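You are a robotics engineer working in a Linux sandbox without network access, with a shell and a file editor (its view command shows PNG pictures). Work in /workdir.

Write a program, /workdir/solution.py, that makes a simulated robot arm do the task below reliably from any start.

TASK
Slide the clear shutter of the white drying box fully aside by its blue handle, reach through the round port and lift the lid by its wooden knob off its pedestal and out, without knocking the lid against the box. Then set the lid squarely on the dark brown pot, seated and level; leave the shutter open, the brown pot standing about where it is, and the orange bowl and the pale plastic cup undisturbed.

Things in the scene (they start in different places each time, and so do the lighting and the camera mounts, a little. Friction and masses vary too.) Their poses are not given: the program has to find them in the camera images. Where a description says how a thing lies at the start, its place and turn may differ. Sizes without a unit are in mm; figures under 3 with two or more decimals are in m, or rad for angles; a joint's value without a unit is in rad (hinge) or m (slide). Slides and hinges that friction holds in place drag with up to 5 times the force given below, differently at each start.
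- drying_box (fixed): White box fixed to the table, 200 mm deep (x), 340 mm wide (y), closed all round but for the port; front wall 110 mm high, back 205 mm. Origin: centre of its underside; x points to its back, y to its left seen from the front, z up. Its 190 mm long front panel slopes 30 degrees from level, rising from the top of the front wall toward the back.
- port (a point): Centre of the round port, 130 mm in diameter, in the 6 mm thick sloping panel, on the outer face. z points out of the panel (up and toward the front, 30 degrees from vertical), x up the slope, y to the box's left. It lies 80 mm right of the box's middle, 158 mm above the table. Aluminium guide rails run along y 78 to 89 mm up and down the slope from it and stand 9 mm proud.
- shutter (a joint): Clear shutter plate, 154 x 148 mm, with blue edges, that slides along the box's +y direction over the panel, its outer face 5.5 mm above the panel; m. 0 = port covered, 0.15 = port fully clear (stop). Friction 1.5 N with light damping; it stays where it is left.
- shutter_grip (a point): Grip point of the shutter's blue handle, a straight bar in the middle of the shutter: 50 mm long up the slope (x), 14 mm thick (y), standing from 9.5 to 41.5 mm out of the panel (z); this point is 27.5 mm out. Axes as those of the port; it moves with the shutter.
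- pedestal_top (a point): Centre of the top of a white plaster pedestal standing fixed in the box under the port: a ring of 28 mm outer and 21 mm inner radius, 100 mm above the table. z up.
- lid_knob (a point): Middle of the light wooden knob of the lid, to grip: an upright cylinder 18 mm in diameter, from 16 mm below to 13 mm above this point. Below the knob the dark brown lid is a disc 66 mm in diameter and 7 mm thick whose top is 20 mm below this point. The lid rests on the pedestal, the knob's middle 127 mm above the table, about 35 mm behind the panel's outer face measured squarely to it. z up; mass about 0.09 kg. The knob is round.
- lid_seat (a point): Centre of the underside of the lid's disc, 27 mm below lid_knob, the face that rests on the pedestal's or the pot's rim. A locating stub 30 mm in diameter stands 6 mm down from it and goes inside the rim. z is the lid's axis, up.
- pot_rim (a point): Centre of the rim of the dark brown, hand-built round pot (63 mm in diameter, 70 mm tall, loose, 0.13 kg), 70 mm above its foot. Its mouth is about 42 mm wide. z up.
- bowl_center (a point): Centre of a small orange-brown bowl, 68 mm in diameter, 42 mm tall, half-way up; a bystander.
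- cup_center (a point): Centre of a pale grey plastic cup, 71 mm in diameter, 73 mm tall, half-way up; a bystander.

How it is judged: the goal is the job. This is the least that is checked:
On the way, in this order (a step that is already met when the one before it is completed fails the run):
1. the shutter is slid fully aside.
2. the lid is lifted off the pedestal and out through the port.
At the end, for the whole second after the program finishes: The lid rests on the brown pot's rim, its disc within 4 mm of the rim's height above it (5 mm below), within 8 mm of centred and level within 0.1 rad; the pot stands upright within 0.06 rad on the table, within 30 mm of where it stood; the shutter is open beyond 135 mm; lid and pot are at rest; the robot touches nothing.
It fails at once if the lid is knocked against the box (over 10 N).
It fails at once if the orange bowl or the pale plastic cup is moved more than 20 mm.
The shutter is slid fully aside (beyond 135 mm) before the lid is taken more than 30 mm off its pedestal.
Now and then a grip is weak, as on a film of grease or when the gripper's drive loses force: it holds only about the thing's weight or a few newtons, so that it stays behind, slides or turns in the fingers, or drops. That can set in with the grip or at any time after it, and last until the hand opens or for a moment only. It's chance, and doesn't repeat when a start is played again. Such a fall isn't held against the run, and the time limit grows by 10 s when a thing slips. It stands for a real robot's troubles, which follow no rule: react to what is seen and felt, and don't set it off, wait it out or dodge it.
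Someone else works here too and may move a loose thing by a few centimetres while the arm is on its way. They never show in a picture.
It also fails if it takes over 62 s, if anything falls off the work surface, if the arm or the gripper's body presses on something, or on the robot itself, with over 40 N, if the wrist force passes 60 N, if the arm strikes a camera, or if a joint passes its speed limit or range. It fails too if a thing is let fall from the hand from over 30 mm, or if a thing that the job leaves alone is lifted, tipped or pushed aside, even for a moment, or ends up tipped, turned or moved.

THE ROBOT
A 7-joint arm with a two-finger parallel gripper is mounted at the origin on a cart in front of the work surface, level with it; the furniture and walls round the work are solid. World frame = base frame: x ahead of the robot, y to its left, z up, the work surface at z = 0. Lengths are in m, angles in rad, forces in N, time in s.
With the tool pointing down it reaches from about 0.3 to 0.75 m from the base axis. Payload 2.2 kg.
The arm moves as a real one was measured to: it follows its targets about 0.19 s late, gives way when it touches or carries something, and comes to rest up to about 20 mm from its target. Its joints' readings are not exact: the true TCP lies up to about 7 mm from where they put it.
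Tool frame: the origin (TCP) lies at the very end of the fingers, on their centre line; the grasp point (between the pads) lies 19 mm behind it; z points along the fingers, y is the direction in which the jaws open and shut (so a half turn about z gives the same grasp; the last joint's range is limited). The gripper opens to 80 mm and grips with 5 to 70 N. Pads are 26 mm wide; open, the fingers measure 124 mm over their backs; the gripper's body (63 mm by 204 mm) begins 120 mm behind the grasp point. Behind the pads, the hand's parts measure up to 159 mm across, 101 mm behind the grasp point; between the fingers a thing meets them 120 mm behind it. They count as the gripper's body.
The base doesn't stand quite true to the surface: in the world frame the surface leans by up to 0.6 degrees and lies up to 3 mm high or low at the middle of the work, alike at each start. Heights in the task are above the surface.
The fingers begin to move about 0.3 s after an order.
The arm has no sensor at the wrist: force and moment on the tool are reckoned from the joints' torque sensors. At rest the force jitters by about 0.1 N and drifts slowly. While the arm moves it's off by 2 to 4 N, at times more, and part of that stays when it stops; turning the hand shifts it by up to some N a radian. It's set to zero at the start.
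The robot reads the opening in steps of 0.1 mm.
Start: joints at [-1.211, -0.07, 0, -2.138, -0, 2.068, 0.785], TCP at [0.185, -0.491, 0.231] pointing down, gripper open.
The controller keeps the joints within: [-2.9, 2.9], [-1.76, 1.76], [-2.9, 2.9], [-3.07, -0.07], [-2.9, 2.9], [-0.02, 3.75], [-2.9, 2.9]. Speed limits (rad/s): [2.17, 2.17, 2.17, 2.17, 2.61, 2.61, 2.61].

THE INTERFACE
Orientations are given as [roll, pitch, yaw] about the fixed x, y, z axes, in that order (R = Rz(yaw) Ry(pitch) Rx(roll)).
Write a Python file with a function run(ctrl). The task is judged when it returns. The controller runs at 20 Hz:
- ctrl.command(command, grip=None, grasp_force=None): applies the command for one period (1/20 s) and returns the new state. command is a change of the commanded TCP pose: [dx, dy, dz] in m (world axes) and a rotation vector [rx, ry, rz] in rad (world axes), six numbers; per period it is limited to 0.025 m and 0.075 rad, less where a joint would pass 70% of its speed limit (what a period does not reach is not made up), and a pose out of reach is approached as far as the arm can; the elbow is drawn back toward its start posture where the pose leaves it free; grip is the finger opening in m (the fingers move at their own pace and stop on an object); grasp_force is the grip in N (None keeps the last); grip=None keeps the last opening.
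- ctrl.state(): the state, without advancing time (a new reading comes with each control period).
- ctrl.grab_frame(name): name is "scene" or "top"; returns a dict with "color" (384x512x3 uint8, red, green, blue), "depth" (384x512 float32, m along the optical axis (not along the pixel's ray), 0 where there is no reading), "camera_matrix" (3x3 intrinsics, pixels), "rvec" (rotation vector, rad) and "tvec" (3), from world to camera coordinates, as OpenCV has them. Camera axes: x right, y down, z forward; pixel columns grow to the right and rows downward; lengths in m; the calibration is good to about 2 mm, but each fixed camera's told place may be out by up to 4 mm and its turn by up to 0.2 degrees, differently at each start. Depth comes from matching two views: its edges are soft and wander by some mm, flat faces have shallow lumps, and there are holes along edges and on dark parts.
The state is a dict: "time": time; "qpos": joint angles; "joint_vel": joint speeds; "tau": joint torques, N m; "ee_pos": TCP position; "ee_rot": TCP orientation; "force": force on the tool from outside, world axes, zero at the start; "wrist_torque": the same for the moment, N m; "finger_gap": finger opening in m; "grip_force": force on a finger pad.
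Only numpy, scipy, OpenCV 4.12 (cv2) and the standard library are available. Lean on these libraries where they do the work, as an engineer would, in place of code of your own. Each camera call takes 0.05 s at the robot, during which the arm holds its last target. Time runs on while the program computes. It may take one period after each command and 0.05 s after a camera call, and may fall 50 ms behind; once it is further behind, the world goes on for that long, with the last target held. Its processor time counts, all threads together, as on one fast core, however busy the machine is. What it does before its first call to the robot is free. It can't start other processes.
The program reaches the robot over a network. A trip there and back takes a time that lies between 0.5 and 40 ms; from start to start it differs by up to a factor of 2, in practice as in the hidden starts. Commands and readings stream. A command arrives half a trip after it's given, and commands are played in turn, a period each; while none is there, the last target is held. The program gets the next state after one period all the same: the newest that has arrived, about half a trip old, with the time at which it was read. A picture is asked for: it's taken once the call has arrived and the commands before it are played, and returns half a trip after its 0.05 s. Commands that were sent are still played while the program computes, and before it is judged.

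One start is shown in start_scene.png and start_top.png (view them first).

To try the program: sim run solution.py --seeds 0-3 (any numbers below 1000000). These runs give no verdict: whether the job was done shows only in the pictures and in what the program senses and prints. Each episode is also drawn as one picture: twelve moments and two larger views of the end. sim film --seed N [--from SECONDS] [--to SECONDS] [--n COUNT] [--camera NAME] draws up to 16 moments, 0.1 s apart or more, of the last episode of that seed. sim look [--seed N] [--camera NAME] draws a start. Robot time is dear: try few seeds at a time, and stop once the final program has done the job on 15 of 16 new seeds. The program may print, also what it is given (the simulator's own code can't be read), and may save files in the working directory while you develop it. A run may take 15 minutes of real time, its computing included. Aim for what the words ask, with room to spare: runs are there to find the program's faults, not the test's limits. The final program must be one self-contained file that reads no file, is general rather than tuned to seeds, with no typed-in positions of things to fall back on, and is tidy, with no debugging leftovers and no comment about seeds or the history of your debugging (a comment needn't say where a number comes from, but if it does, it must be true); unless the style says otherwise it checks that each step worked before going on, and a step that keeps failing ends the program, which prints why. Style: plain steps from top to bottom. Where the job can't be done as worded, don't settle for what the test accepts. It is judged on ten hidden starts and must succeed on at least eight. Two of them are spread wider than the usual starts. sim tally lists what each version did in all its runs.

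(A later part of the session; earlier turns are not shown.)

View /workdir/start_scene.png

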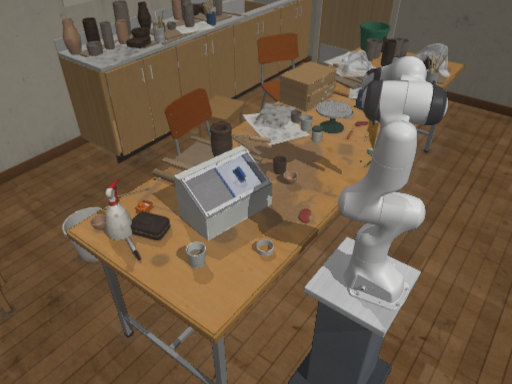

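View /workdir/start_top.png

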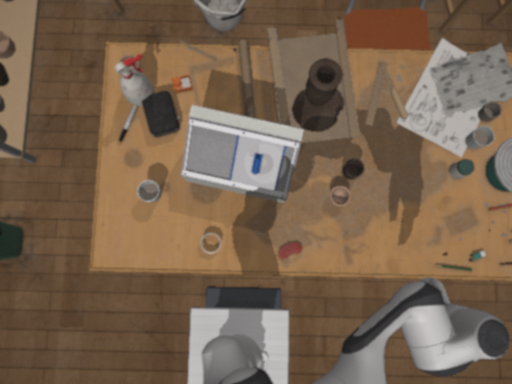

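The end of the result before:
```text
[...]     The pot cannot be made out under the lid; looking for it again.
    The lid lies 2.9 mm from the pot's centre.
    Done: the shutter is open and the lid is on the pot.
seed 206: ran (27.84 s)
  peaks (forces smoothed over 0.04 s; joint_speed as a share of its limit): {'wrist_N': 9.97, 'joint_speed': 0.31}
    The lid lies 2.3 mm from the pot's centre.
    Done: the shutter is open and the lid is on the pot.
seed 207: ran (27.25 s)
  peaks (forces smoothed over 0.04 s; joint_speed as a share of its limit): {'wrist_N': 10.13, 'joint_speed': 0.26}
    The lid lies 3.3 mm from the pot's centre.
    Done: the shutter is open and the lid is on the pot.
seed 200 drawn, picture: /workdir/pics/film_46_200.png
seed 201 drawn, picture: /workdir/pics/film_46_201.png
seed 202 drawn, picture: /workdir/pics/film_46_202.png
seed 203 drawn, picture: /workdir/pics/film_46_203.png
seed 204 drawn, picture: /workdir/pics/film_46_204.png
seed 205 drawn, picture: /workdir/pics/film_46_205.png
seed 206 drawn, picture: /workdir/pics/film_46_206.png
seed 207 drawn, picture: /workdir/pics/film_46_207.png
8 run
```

```bash
cd /workdir; sim run solution.py --seeds 208-215 | grep -v -e printed -e drawn; sim tally | tail -4; python3 - <<'E'
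import cv2,glob,numpy as np
ims=[]
for s in range(200,216):
    im=cv2.imread(glob.glob(f'/workdir/pics/film_*_{s}.png')[0])[815:1025,770:1010];im=cv2.resize(im,None,fx=2,fy=2,interpolation=cv2.INTER_CUBIC);cv2.putText(im,str(s),(5,20),0,.7,(0,255,255),2);ims.append(im)
cv2.imwrite('/workdir/pics/ends.png',np.vstack([np.hstack(ims[i:i+4]) for i in range(0,16,4)]))
E
sed -n '1,/^# -* steps/p' solution.py
```

View /workdir/pics/ends.png

```text
seed 208: ran (29.21 s)
  peaks (forces smoothed over 0.04 s; joint_speed as a share of its limit): {'wrist_N': 11.74, 'joint_speed': 0.27}
    The grip on the knob is not firm; gripping again.
    The grip on the lid has weakened.
    The lid lies 2.2 mm from the pot's centre.
    Done: the shutter is open and the lid is on the pot.
seed 209: ran (28.77 s)
  peaks (forces smoothed over 0.04 s; joint_speed as a share of its limit): {'wrist_N': 13.96, 'joint_speed': 0.29}
    The lid lies 3.1 mm from the pot's centre.
    Done: the shutter is open and the lid is on the pot.
seed 210: ran (27.52 s, 0.05 s of it while the program computed)
  peaks (forces smoothed over 0.04 s; joint_speed as a share of its limit): {'wrist_N': 12.09, 'joint_speed': 0.27}
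    The lid lies 1.2 mm from the pot's centre.
    Done: the shutter is open and the lid is on the pot.
seed 211: ran (42.57 s)
  peaks (forces smoothed over 0.04 s; joint_speed as a share of its limit): {'wrist_N': 12.96, 'joint_speed': 0.28}
    The lid lies 5.7 mm from the pot's centre.
    The lid lies 2.0 mm from the pot's centre.
    Done: the shutter is open and the lid is on the pot.
seed 212: ran (27.19 s)
  peaks (forces smoothed over 0.04 s; joint_speed as a share of its limit): {'wrist_N': 11.14, 'joint_speed': 0.25}
    The lid lies 2.9 mm from the pot's centre.
    Done: the shutter is open and the lid is on the pot.
seed 213: ran (27.03 s)
  peaks (forces smoothed over 0.04 s; joint_speed as a share of its limit): {'wrist_N': 10.27, 'joint_speed': 0.28}
    The lid lies 2.8 mm from the pot's centre.
    Done: the shutter is open and the lid is on the pot.
seed 214: ran (32.03 s)
  peaks (forces smoothed over 0.04 s; joint_speed as a share of its limit): {'wrist_N': 12.63, 'joint_speed': 0.29}
    The pot cannot be made out under the lid; looking for it again.
    The lid lies 1.0 mm from the pot's centre.
    Done: the shutter is open and the lid is on the pot.
seed 215: ran (28.66 s)
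  peaks (forces smoothed over 0.04 s; joint_speed as a share of its limit): {'wrist_N': 11.78, 'joint_speed': 0.34}
    The lid lies 1.8 mm from the pot's centre.
    Done: the shutter is open and the lid is on the pot.
8 run
version 9, devB.py: 1 runs, on seeds 14; peak wrist force 13 N, highest fall 108 mm, largest shift of a thing to be left alone 0 mm
version 10, solution.py: 8 runs, on seeds 100-107; peak wrist force 13 N, highest fall 0 mm, largest shift of a thing to be left alone 0 mm
version 11, dev.py: 2 runs, on seeds 102,106; peak wrist force 13 N, highest fall 0 mm, largest shift of a thing to be left alone 0 mm
version 12, solution.py as it stands: 16 runs, on seeds 200-215; peak wrist force 16 N, highest fall 0 mm, largest shift of a thing to be left alone 0 mm
"""Open the drying box's shutter, take the lid out and seat it on the brown pot.

All positions are in the box's frame (x to its back, y to its left, z up from the
table), in m. The cameras and the arm are each tied to that frame by measurement.
"""
from collections import deque, namedtuple
from functools import partial

import cv2
import numpy as np
from scipy import ndimage
from scipy.interpolate import interp1d
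from scipy.optimize import least_squares
from scipy.spatial.transform import Rotation

cv2.setNumThreads(1)

X, Y, Z = np.eye(3)
DT = 0.05

SLOPE = np.radians(30)
UPSLOPE = np.array([np.cos(SLOPE), 0, np.sin(SLOPE)])
OUTWARD = np.array([-np.sin(SLOPE), 0, np.cos(SLOPE)])
PORT = np.array([-0.1, -0.08, 0.11]) + 0.095 * UPSLOPE
SHUTTER_STOP = 0.15
PEDESTAL_HEIGHT = 0.1
POT_HEIGHT = 0.07
STUB_LENGTH = 0.006
KNOB_MIDDLE = 0.027     # above the lid's seat, the point that stands for the lid's position
KNOB_TOP = 0.04

LEAN = np.radians(15)   # of the hand toward the box's front, to clear the port's upper edge
GRASP_DEPTH = 0.012     # of the fingertips beyond the knob's middle
CARRY_HEIGHT = 0.15     # of the lid's seat beside the box
HANDLE_OPENING = 0.048
KNOB_OPENING = 0.038
GRIP_FORCE = 30
LAST_RETRY = 37         # s; later than this there is no time to centre a seated lid better


class Failure(Exception):
    """A step cannot be done; the text says why."""


class Slip(Exception):
    """The lid is no longer between the fingers."""


# ---------------------------------------------------------------- shapes

def rings(*profile):
    """Points on a round body, given as (radius, height) pairs."""
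    turn = np.linspace(0, 2 * np.pi, 32, endpoint=False)
    return np.array([(r * np.cos(a), r * np.sin(a), z) for r, z in profile for a in turn])


BOX = np.array([(x, y, z) for y in (-0.17, 0.17)
                for x, z in ((-0.1, 0), (-0.1, 0.11), (0.0645, 0.205), (0.1, 0.205), (0.1, 0))]
               + [PORT + along * UPSLOPE + 0.009 * OUTWARD + (y - PORT[1]) * Y
                  for along in (-0.089, 0.089) for y in (-0.165, 0.165)])
POT = rings((0.0265, 0.002), (0.03, 0.02), (0.0305, POT_HEIGHT))
LID = rings((0.033, 0), (0.033, 0.007))
LID_FROM_SIDE = rings((0.032, 0.001), (0.0325, 0.0035), (0.032, 0.006))     # its edge looks rounded
FINGERTIPS = np.array([(i * x, j * y, z) for x, y, z in ((0.011, 0.003, 0), (0.015, 0.022, 0.05))
                       for i in (-1, 1) for j in (-1, 1)])     # the shut fingers' last 50 mm
HAND = rings((0.015, 0), (0.032, 0.05), (0.04, 0.12))     # the fingers, closed on the knob


def transform(rotvec, shift):
    matrix = np.eye(4)
    matrix[:3, :3] = cv2.Rodrigues(np.asarray(rotvec, float))[0]
    matrix[:3, 3] = shift
    return matrix


def planar(x, y, yaw):
    return transform(yaw * Z, [x, y, 0])


def apply(matrix, points):
    return points @ matrix[:3, :3].T + matrix[:3, 3]


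def level_distance(a, b):
    return np.linalg.norm((a - b)[:2])


def over_box(point, margin=0.0):
    return abs(point[0]) < 0.1 + margin and abs(point[1]) < 0.17 + margin


# ---------------------------------------------------------------- seeing

class View:
    """One camera picture, working in the frame whose pose in the told world is `origin`."""

    def __init__(self, frame, origin):
        self.red, self.green, self.blue = cv2.split(frame["color"].astype(np.float32) + 1)
        self.depth = np.where(frame["depth"] > 0, frame["depth"], np.nan)
        self.intrinsics = frame["camera_matrix"]
        self.to_camera = transform(frame["rvec"], frame["tvec"]) @ origin
        self.eye = np.linalg.inv(self.to_camera)[:3, 3]

    def project(self, points):
        scaled = apply(self.to_camera, points) @ self.intrinsics.T
        return scaled[..., :2] / scaled[..., 2:]

    def rays(self, rows, cols):
        pixels = np.stack([cols, rows, np.ones_like(cols)], -1)
        return pixels @ (np.linalg.inv(self.intrinsics).T @ self.to_camera[:3, :3])

    def cloud(self):
        return self.eye + self.rays(*np.indices(self.depth.shape)) * self.depth[..., None]

    def on_plane(self, rows, cols, point, normal=Z):
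        rays = self.rays(rows, cols)
        return self.eye + rays * ((point - self.eye) @ normal / (rays @ normal))[..., None]

    def sample(self, image, points):
        pixels = self.project(np.atleast_2d(points))
        return ndimage.map_coordinates(image, pixels.T[::-1], order=0, mode="nearest")


# pose: the fitted numbers; visible: the share of the outline that nothing is known to hide;
# support: the share of that part which lies on an edge in the picture.
Fit = namedtuple("Fit", "pose visible support")


def fit_outline(view, shape, pose, stages, blockers=()):
    """Move the convex body shape(pose) until its outline lies on edges in the picture.

    A stage is (image in which the body is high, search reach in pixels, least edge
    step per pixel). `blockers` are convex bodies that hide or spoil part of the outline.
    """
    hulls = [cv2.convexHull(view.project(b).astype(np.float32)) for b in blockers]
    for image, reach, least_step in stages:
        pixels = view.project(shape(pose))
        first = cv2.convexHull(pixels.astype(np.float32), returnPoints=False)[:, 0]
        second = np.roll(first, -1)
        sides = pixels[second] - pixels[first]
        lengths = np.linalg.norm(sides, axis=1)
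        ends = np.cumsum(lengths)
        arc = np.arange(0.5, ends[-1])
        side = np.searchsorted(ends, arc)
        share = ((ends[side] - arc) / lengths[side])[:, None]
        pick = np.eye(len(pixels))
        blend = share * pick[first[side]] + (1 - share) * pick[second[side]]
        normals = (sides[:, ::-1] * [1, -1] / lengths[:, None])[side]
        points = blend @ pixels
        free = np.array([all(cv2.pointPolygonTest(h, tuple(p), True) < -1.5 for h in hulls)
                         for p in points])

        offsets = np.arange(-reach - 1.5, reach + 1.55, 0.1)
        probes = (points[:, None] + offsets[:, None] * normals[:, None]).astype(np.float32)
        profiles = cv2.remap(image, probes, None, cv2.INTER_LINEAR)
        drops = -10 * ndimage.gaussian_filter1d(profiles, 5, axis=1, order=1)[:, 15:-15]
        edges = points + offsets[15:-15][drops.argmax(1), None] * normals
        use = free & (drops.max(1) > least_step)
        if use.sum() < 10:
            return Fit(pose, free.mean(), 0.0)

        def misses(trial):
            return ((blend @ view.project(shape(trial)) - edges) * normals).sum(1)[use]

        result = least_squares(misses, pose, loss="cauchy", f_scale=reach / 4, x_scale=0.01,
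                               ftol=1e-3, max_nfev=15)
        pose = result.x
    return Fit(pose, free.mean(), (abs(result.fun) < 0.8).sum() / free.sum())


def box_before(view, point):
    """The box as a list of blockers: empty if the point is on the camera's side of a wall."""
    walls = ((-X, 0.1), (X, 0.1), (Y, 0.17), (-Y, 0.17))
    in_front = any(min(point @ normal, view.eye @ normal) > offset for normal, offset in walls)
    return [] if in_front else [BOX]


def fit_dark(view, body, guess, blockers=(), reach=4):
    """Fit the pot or the lid near `guess`, keeping its height."""
    own_red = np.percentile(view.sample(view.red, guess + 0.75 * body), 25)
    by_ratio = -np.log(np.clip(view.red, 30, max(110, 2 * own_red)))     # plays down shadows' edges
    fit = fit_outline(view, lambda xy: body + [*xy, guess[2]], guess[:2],
                      [(by_ratio, reach, 0.06), (by_ratio, 2, 0.06), (-view.red, 1.5, 5)], blockers)
    return fit._replace(pose=np.array([*fit.pose, guess[2]]))


def fit_fingertips(view, arm):
    """Fit the shut, ochre fingers near where the arm has them, keeping their y."""
    ochre = -np.clip(view.blue - 0.17 * view.red, 0, 60)
    tips, y = arm.turned(FINGERTIPS), arm.tcp[1]
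    upper_part = arm.turned(rings((0.035, 0.055), (0.035, 0.1))) + arm.tcp
    fit = fit_outline(view, lambda xz: tips + [xz[0], y, xz[1]], arm.tcp[::2],
                      [(ochre, reach, 6) for reach in (5, 3, 1.5)], [upper_part])
    return fit._replace(pose=np.array([fit.pose[0], y, fit.pose[1]]))


def within_reach(points):
    """Which of these world points lie in the arm's work area."""
    radius = np.hypot(points[..., 0], points[..., 1])
    return (points[..., 0] > 0.25) & (radius > 0.3) & (radius < 0.8)


def find_table(view):
    """The table's lean (a rotation vector) and height, as this camera has them."""
    points = view.cloud()[::4, ::4]
    points = points[within_reach(points) & (abs(points[..., 2]) < 0.03)]
    terms = np.c_[points[:, :2], np.ones(len(points))]
    slope_x, slope_y, height = least_squares(lambda c: terms @ c - points[:, 2], np.zeros(3),
                                             loss="cauchy", f_scale=0.003).x
    return np.array([[slope_y, -slope_x, 0], height * Z])


def blue_mask(view):
    return (view.blue > 1.25 * view.red + 5) & (view.blue > 1.12 * view.green)


def find_box_roughly(view):
    """(x, y, yaw) of the raised block that bears the blue handle, from the top camera's depth."""
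    points = view.cloud()
    raised = (points[..., 2] > 0.09) & (points[..., 2] < 0.25)
    labels, _ = ndimage.label(ndimage.binary_opening(ndimage.binary_fill_holes(raised),
                                                     iterations=2))
    blue = labels[blue_mask(view) & within_reach(points) & (labels > 0)]
    if len(blue) < 30:
        raise Failure("no box with a blue handle is in sight")
    block = raised & (labels == np.bincount(blue).argmax())
    pale = view.blue > 0.5 * np.median(view.blue[block])
    (x, y), (width, length), angle = cv2.minAreaRect(points[block & pale, :2].astype(np.float32))
    angle += 90 if width > length else 0
    return np.array([x, y, np.radians((angle + 90) % 180 - 90)])


def fit_box(view, guess):
    """(x, y, yaw) of the box, from its grey outline against the warm colours round it."""
    by_ratio = np.clip(view.blue / view.red, 0.55, 0.95)
    stages = [(by_ratio, reach, 0.02) for reach in (9, 5, 3)]
    stages.append((view.blue - 0.55 * view.red, 1.5, 2))
    fit = fit_outline(view, lambda pose: apply(planar(*pose), BOX), guess, stages)
    if fit.support < 0.5:
        raise Failure("the box's outline does not match the picture")
    return fit.pose


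def find_shutter(view):
    """How far the shutter is open, from the middle of its handle."""
    solid = ndimage.binary_opening(blue_mask(view), np.ones((4, 4)))
    points = view.on_plane(*np.nonzero(solid), PORT + 0.023 * OUTWARD, OUTWARD) - PORT
    points = points[(abs(points @ UPSLOPE) < 0.05) & (abs(points[:, 1] - SHUTTER_STOP / 2) < 0.12)]
    if len(points) < 40:
        raise Failure("the shutter's handle is not in sight")
    return points[:, 1].mean()


def spots(view, to_world, image, inner, outer, least):
    """Pixels (row, column) in the work area round which the `inner` band stands at least `least`
    above the `outer` one, best first. A band is a range of radii in m.
    """
    pixel_size = (view.eye[2] - POT_HEIGHT) / view.intrinsics[0, 0]
    half = int(outer[1] / pixel_size)
    radius = np.hypot(*np.mgrid[-half:half + 1, -half:half + 1]) * pixel_size
    inside, outside = ((radius >= low) & (radius < high) for low, high in (inner, outer))
    score = cv2.filter2D(image, -1, inside / inside.sum() - outside / outside.sum())
    rows, cols = np.nonzero((score == cv2.dilate(score, np.ones((half, half)))) & (score > least))
    near = within_reach(apply(to_world, view.on_plane(rows, cols, POT_HEIGHT * Z)))
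    return sorted(zip(rows[near], cols[near]), key=lambda pixel: -score[pixel])


def heights_round(view, row, col, half):
    rows, cols = np.mgrid[row - half:row + half + 1, col - half:col + half + 1]
    depth = ndimage.map_coordinates(view.depth, [rows, cols], order=0, mode="nearest")
    return view.eye[2] + view.rays(rows, cols)[..., 2] * depth


def shows_knob(view, lid):
    """Whether the place of the knob is lighter and more orange than the disc round it."""
    def colour(points):
        return [np.median(view.sample(image, points)) for image in (view.red, view.red - view.blue)]

    disc_red, disc_warmth = colour(rings((0.025, 0.007)) + lid)
    knob_red, knob_warmth = colour(lid + KNOB_TOP * Z)
    return knob_red > 1.45 * disc_red and knob_warmth > max(disc_warmth + 18, 1.7 * disc_warmth)


def find_pot(view, to_world, last_seen=None):
    """The foot of the dark, raised thing with the pot's outline in a top view, or None."""
    for row, col in spots(view, to_world, -np.log(view.red), (0.016, 0.029), (0.037, 0.048), 0.25):
        if not 0.02 < np.nanpercentile(heights_round(view, row, col, 10), 95) < 0.12:
            continue
        guess = view.on_plane(row, col, POT_HEIGHT / 2 * Z) * [1, 1, 0]
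        if over_box(guess) or last_seen is not None and level_distance(guess, last_seen) > 0.09:
            continue
        fit = fit_dark(view, POT, guess, box_before(view, guess))
        wall = np.median(view.sample(view.red, rings((0.022, 0.05)) + fit.pose))
        ground = np.percentile(view.sample(view.red, rings((0.07, 0)) + fit.pose), 75)
        if fit.visible > 0.4 and fit.support > 0.65 and wall < 0.6 * ground:
            return fit.pose
    return None


def find_lid(view, to_world):
    """The seat of the lid where it lies knob up in a top view, or None.

    Its height is that of the table, the pot or the pedestal, whichever the depth agrees with.
    """
    for row, col in spots(view, to_world, view.red - view.blue, (0, 0.008), (0.016, 0.024), 10):
        measured = np.nanmedian(heights_round(view, row, col, 6)) - 0.01
        in_box = over_box(view.on_plane(row, col, (PEDESTAL_HEIGHT + KNOB_TOP) * Z))
        height = min(STUB_LENGTH, PEDESTAL_HEIGHT if in_box else POT_HEIGHT,
                     key=lambda h: abs(h - measured))
        guess = np.r_[view.on_plane(row, col, (height + KNOB_TOP) * Z)[:2], height]
        if not (abs(measured - height) < 0.025 and shows_knob(view, guess)):
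            continue
        pot_foot = [rings((0.032, -POT_HEIGHT)) + guess] if height == POT_HEIGHT else []
        fit = fit_dark(view, LID, guess, pot_foot, reach=3)
        if fit.support > 0.45 and level_distance(fit.pose, guess) < 0.014:
            return fit.pose
    return None


class Cameras:
    """Both cameras, each tied to the box by its own view of it, against mounting errors."""

    def __init__(self, ctrl):
        self.ctrl = ctrl
        frames = {name: ctrl.grab_frame(name) for name in ("top", "scene")}
        table = transform(*np.mean([find_table(View(f, np.eye(4))) for f in frames.values()], 0))
        top, scene = (View(frame, table) for frame in frames.values())
        from_top = fit_box(top, find_box_roughly(top))
        from_scene = fit_box(scene, from_top)
        self.origins = {"top": table @ planar(*from_top), "scene": table @ planar(*from_scene)}
        self.to_world = table @ planar(*(from_top + from_scene) / 2)

    def look(self, name):
        return View(self.ctrl.grab_frame(name), self.origins[name])


# ---------------------------------------------------------------- moving

class Arm:
    """The arm, with feedback that takes out its sag and its friction."""

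    LAG = 7             # a reading is due among the goals given 3 to 7 periods before
    GAIN = 0.5
    TRIM_RATE = 3.0     # 1/s
    ERROR_LIMIT = np.array([0.005] * 3 + [0.02] * 3)
    TRIM_LIMIT = np.array([0.03] * 3 + [0.08] * 3)
    FORCE_LIMIT = 32

    def __init__(self, ctrl, to_world):
        self.ctrl = ctrl
        self.from_world = np.linalg.inv(to_world)
        self.axes = Rotation.from_matrix(to_world[:3, :3])
        self.bias = np.zeros(3)     # true TCP less the joints' reading of it
        self.read(ctrl.state())
        self.goal = self.pose.copy()
        self.commanded = self.pose.copy()
        self.trim = np.zeros(6)
        self.goals = deque([self.goal.copy()] * self.LAG, self.LAG)
        self.track = deque([self.tcp] * 4, 4)
        self.opening = None
        self.holds_lid = False

    def read(self, state):
        """A pose is the TCP and the rotation vector from 'straight down, jaws along y'."""
        hand = self.axes.inv() * Rotation.from_euler("xyz", state["ee_rot"])
        self.tcp = apply(self.from_world, state["ee_pos"]) + self.bias
        self.pose = np.r_[self.tcp, (hand * Rotation.from_rotvec(np.pi * X)).as_rotvec()]
        self.force = self.from_world[:3, :3] @ state["force"]
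        self.gap = state["finger_gap"]
        self.pad_force = state["grip_force"]
        self.time = state["time"]

    def correct(self, true_tcp):
        """Learn where the TCP really is, without moving it."""
        change = np.r_[true_tcp - self.tcp, 0, 0, 0]
        self.bias += change[:3]
        self.goals = deque((goal + change for goal in self.goals), self.LAG)
        for pose in (self.pose, self.goal, self.commanded):
            pose += change
        self.tcp = true_tcp

    def step(self, soft=()):
        """One control period. Along the `soft` axes the arm is left to give way."""
        recent = np.array(self.goals)[:-2]
        due = np.clip(self.pose, recent.min(0), recent.max(0))
        error = np.clip(due - self.pose, -self.ERROR_LIMIT, self.ERROR_LIMIT)
        error[list(soft)] = 0
        self.trim = np.clip(self.trim + self.TRIM_RATE * DT * error,
                            -self.TRIM_LIMIT, self.TRIM_LIMIT)
        target = self.goal + self.trim + self.GAIN * error
        shift = target[:3] - self.commanded[:3]
        shift /= max(1, np.linalg.norm(shift) / 0.024)
        target[:3] = self.commanded[:3] + shift
        turn = Rotation.from_rotvec(target[3:]) * Rotation.from_rotvec(-self.commanded[3:])
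        self.commanded = target
        sent, was_firm = self.time, self.grips_firmly()
        self.read(self.ctrl.command(self.axes.apply([shift, turn.as_rotvec()]).ravel(),
                                    self.opening, GRIP_FORCE))
        self.goals.extend([self.goal.copy()] * max(1, int((self.time - sent) / DT + 0.25)))
        self.track.append(self.tcp)
        if np.linalg.norm(self.force) > self.FORCE_LIMIT:
            raise Failure("the hand has run into something")
        if self.holds_lid and self.gap < 0.008:
            self.holds_lid = False
            raise Slip
        if self.holds_lid and was_firm and not self.grips_firmly():
            print("The grip on the lid has weakened.")

    def grips_firmly(self):
        return self.pad_force > GRIP_FORCE / 2

    def turned(self, points):
        """Points of the hand, turned as the hand is now."""
        return Rotation.from_rotvec(self.pose[3:]).apply(points)

    def stands_still(self, axes=(0, 1, 2)):
        return np.linalg.norm((self.track[-1] - self.track[0])[list(axes)]) < 0.0008

    def move(self, *waypoints, speed=0.25, turn=None, within=None):
        """Follow straight legs with rounded corners, then settle to `within`, if given.

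        `speed` is one number or one for each leg; `turn` is the hand's new rotation vector.
        """
        turn = self.goal[3:] if turn is None else turn
        corners = np.array([self.goal[:3], *waypoints])
        times = np.r_[0, np.cumsum(np.linalg.norm(np.diff(corners, axis=0), axis=1) / speed + 1e-6)]
        count = int(max(times[-1], np.linalg.norm(turn - self.goal[3:]) / 0.65) / DT) + 2
        path = np.c_[interp1d(times, corners, axis=0)(np.linspace(0, times[-1], count)),
                     np.linspace(self.goal[3:], turn, count)]
        path = np.pad(path, ((4, 4), (0, 0)), "edge")
        for goal in ndimage.uniform_filter1d(path, 9, axis=0, mode="nearest")[1:]:
            self.goal = goal
            self.step()
        if within:
            self.settle(within)

    def settle(self, within):
        for _ in range(30):
            if all(np.linalg.norm(p - self.goal[:3]) < within for p in self.track):
                return
            self.step()
        if np.linalg.norm(self.tcp - self.goal[:3]) > within + 0.005:
            raise Failure("the arm does not reach its goal")

    def come_to_rest(self):
        for _ in range(20):
            if self.stands_still():
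                return
            self.step(soft=range(6))

    def relax(self):
        """Take the present place as the goal, so that the hand stops pushing."""
        self.goal[:3] = self.tcp
        self.goals.extend([self.goal.copy()] * self.LAG)
        for _ in range(4):
            self.step(soft=range(6))

    def close(self):
        """Close the jaws; True if they hold something firmly."""
        self.opening = 0.0
        gaps = [self.gap]
        for _ in range(40):
            self.step(soft=range(6))
            gaps.append(self.gap)
            if gaps[0] - self.gap > 0.005 and np.ptp(gaps[-3:]) < 0.0003:
                break
        self.relax()
        return 0.009 < self.gap < 0.024 and self.grips_firmly()

    def open(self, opening=KNOB_OPENING):
        self.opening, self.holds_lid = opening, False
        for _ in range(40):
            self.step(soft=range(6))
            if self.gap > opening - 0.006:
                return
        raise Failure("the jaws do not open")

    def push(self, direction, speed, distance, force):
        """Advance along a box axis until stopped with at least `force`; False if nothing is met."""
        axis = [int(np.argmax(abs(direction)))]
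        start, at_start = self.tcp, self.force
        while (self.tcp - start) @ direction < distance:
            self.goal[:3] += speed * DT * direction
            self.step(soft=axis)
            lead = (self.goal[:3] - self.tcp) @ direction
            felt = (at_start - self.force) @ direction
            if self.stands_still(axis) and (lead > 0.009 and felt > force or lead > 0.04):
                return True
        return False


# ---------------------------------------------------------------- steps
```

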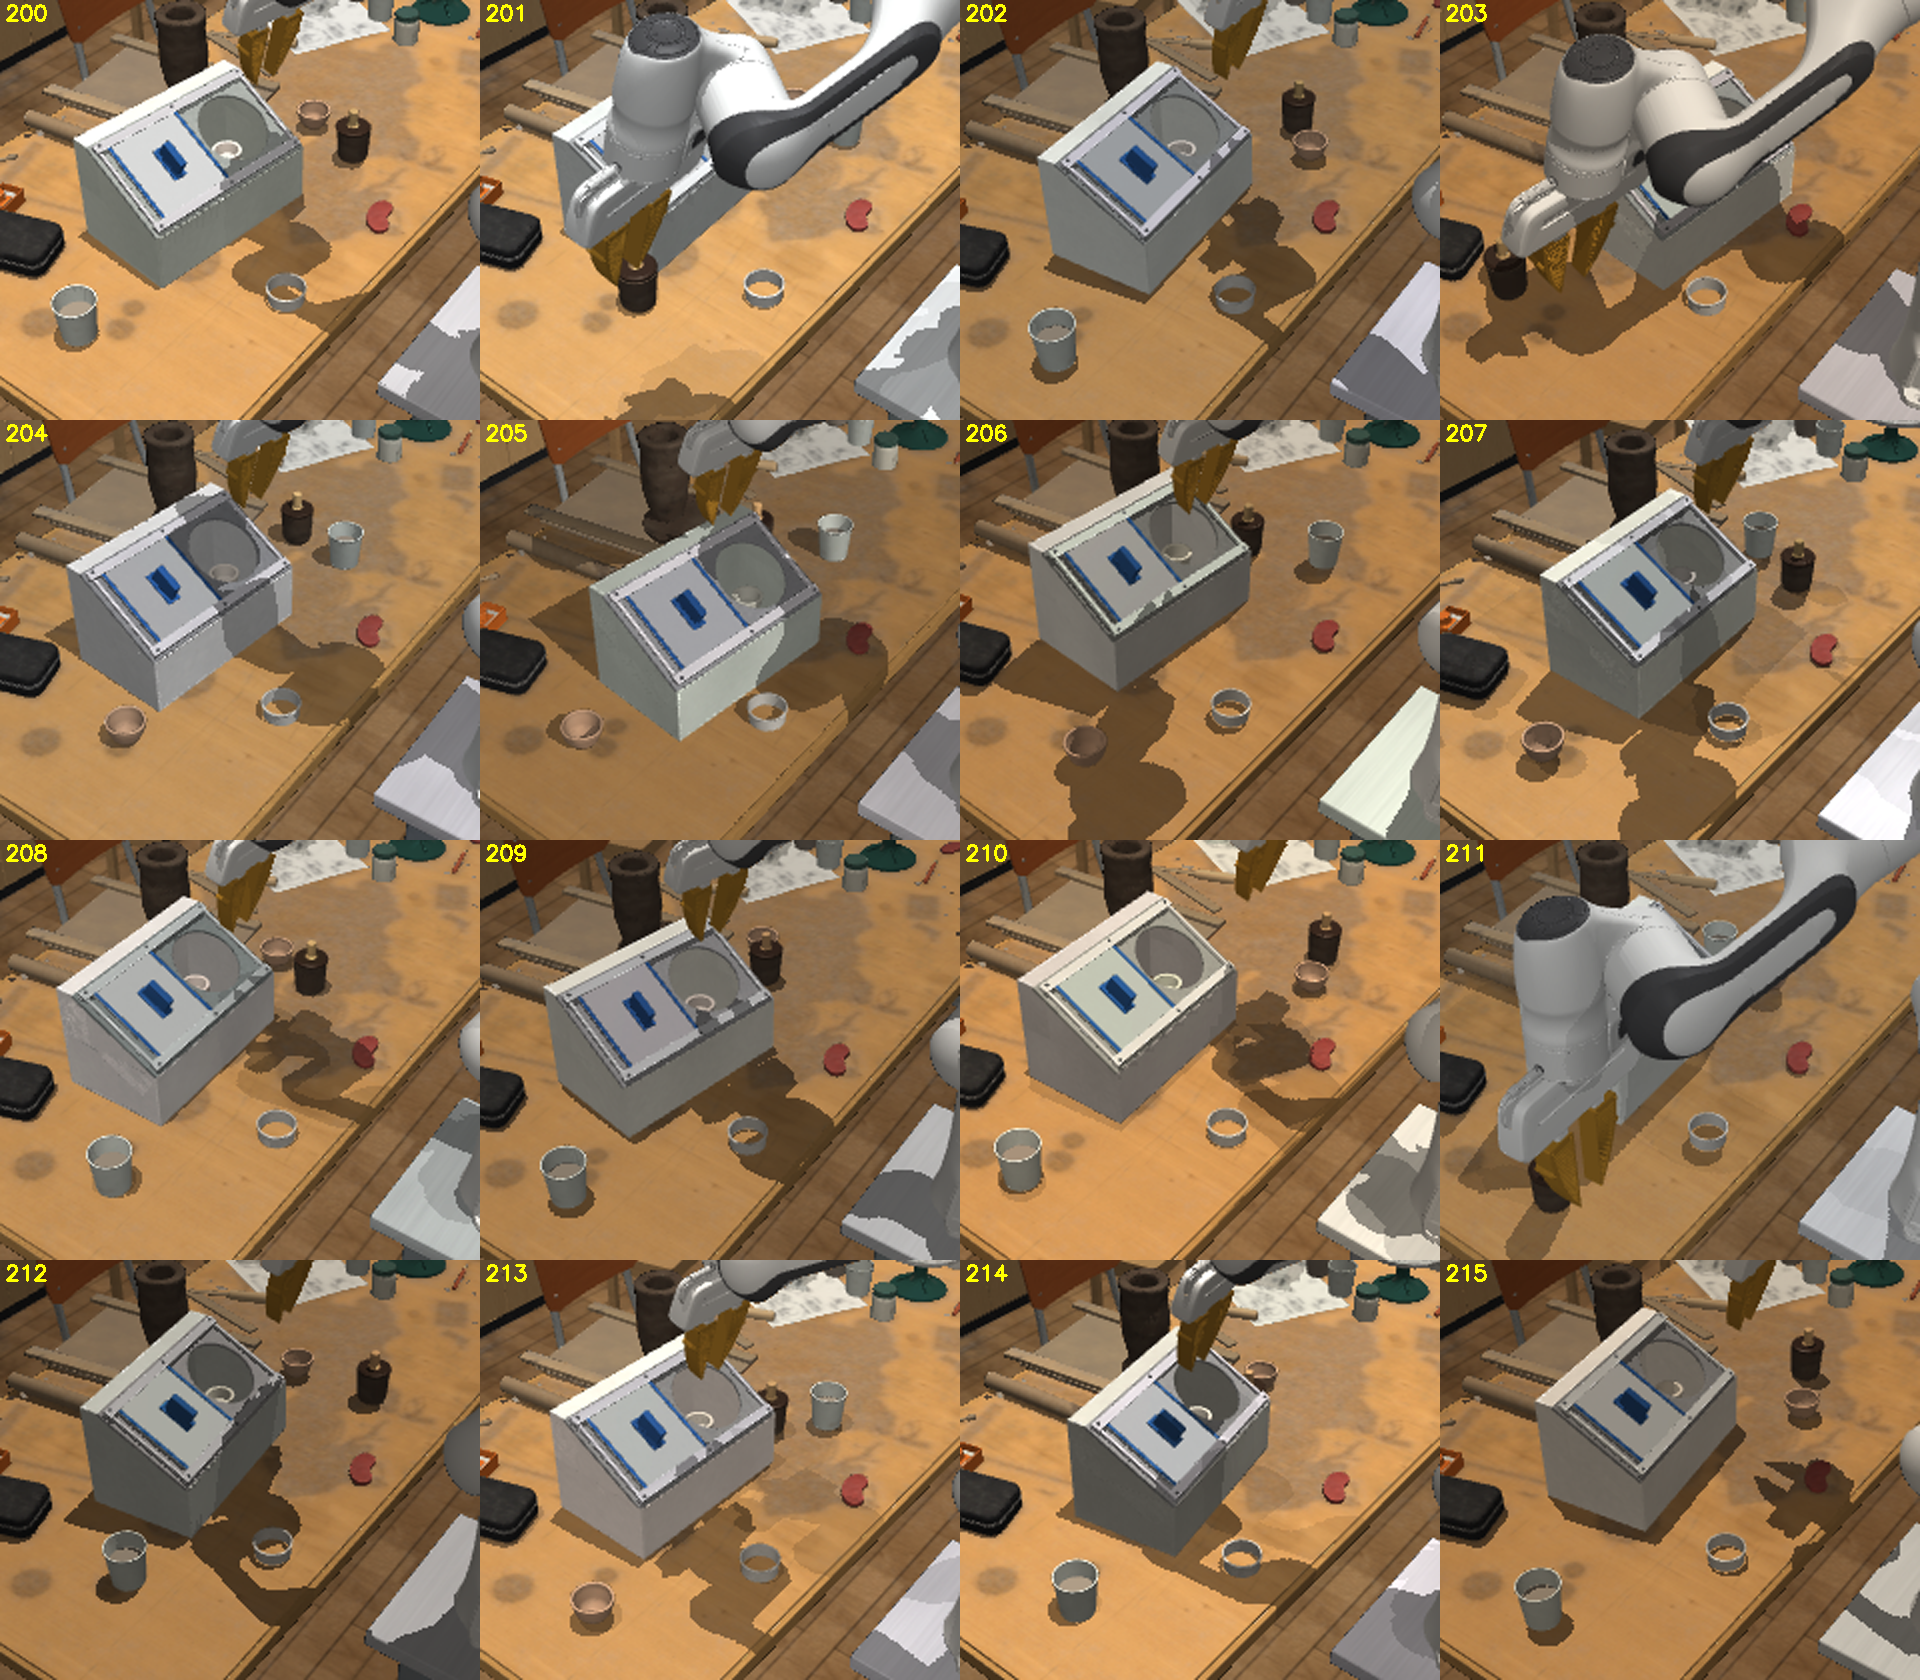

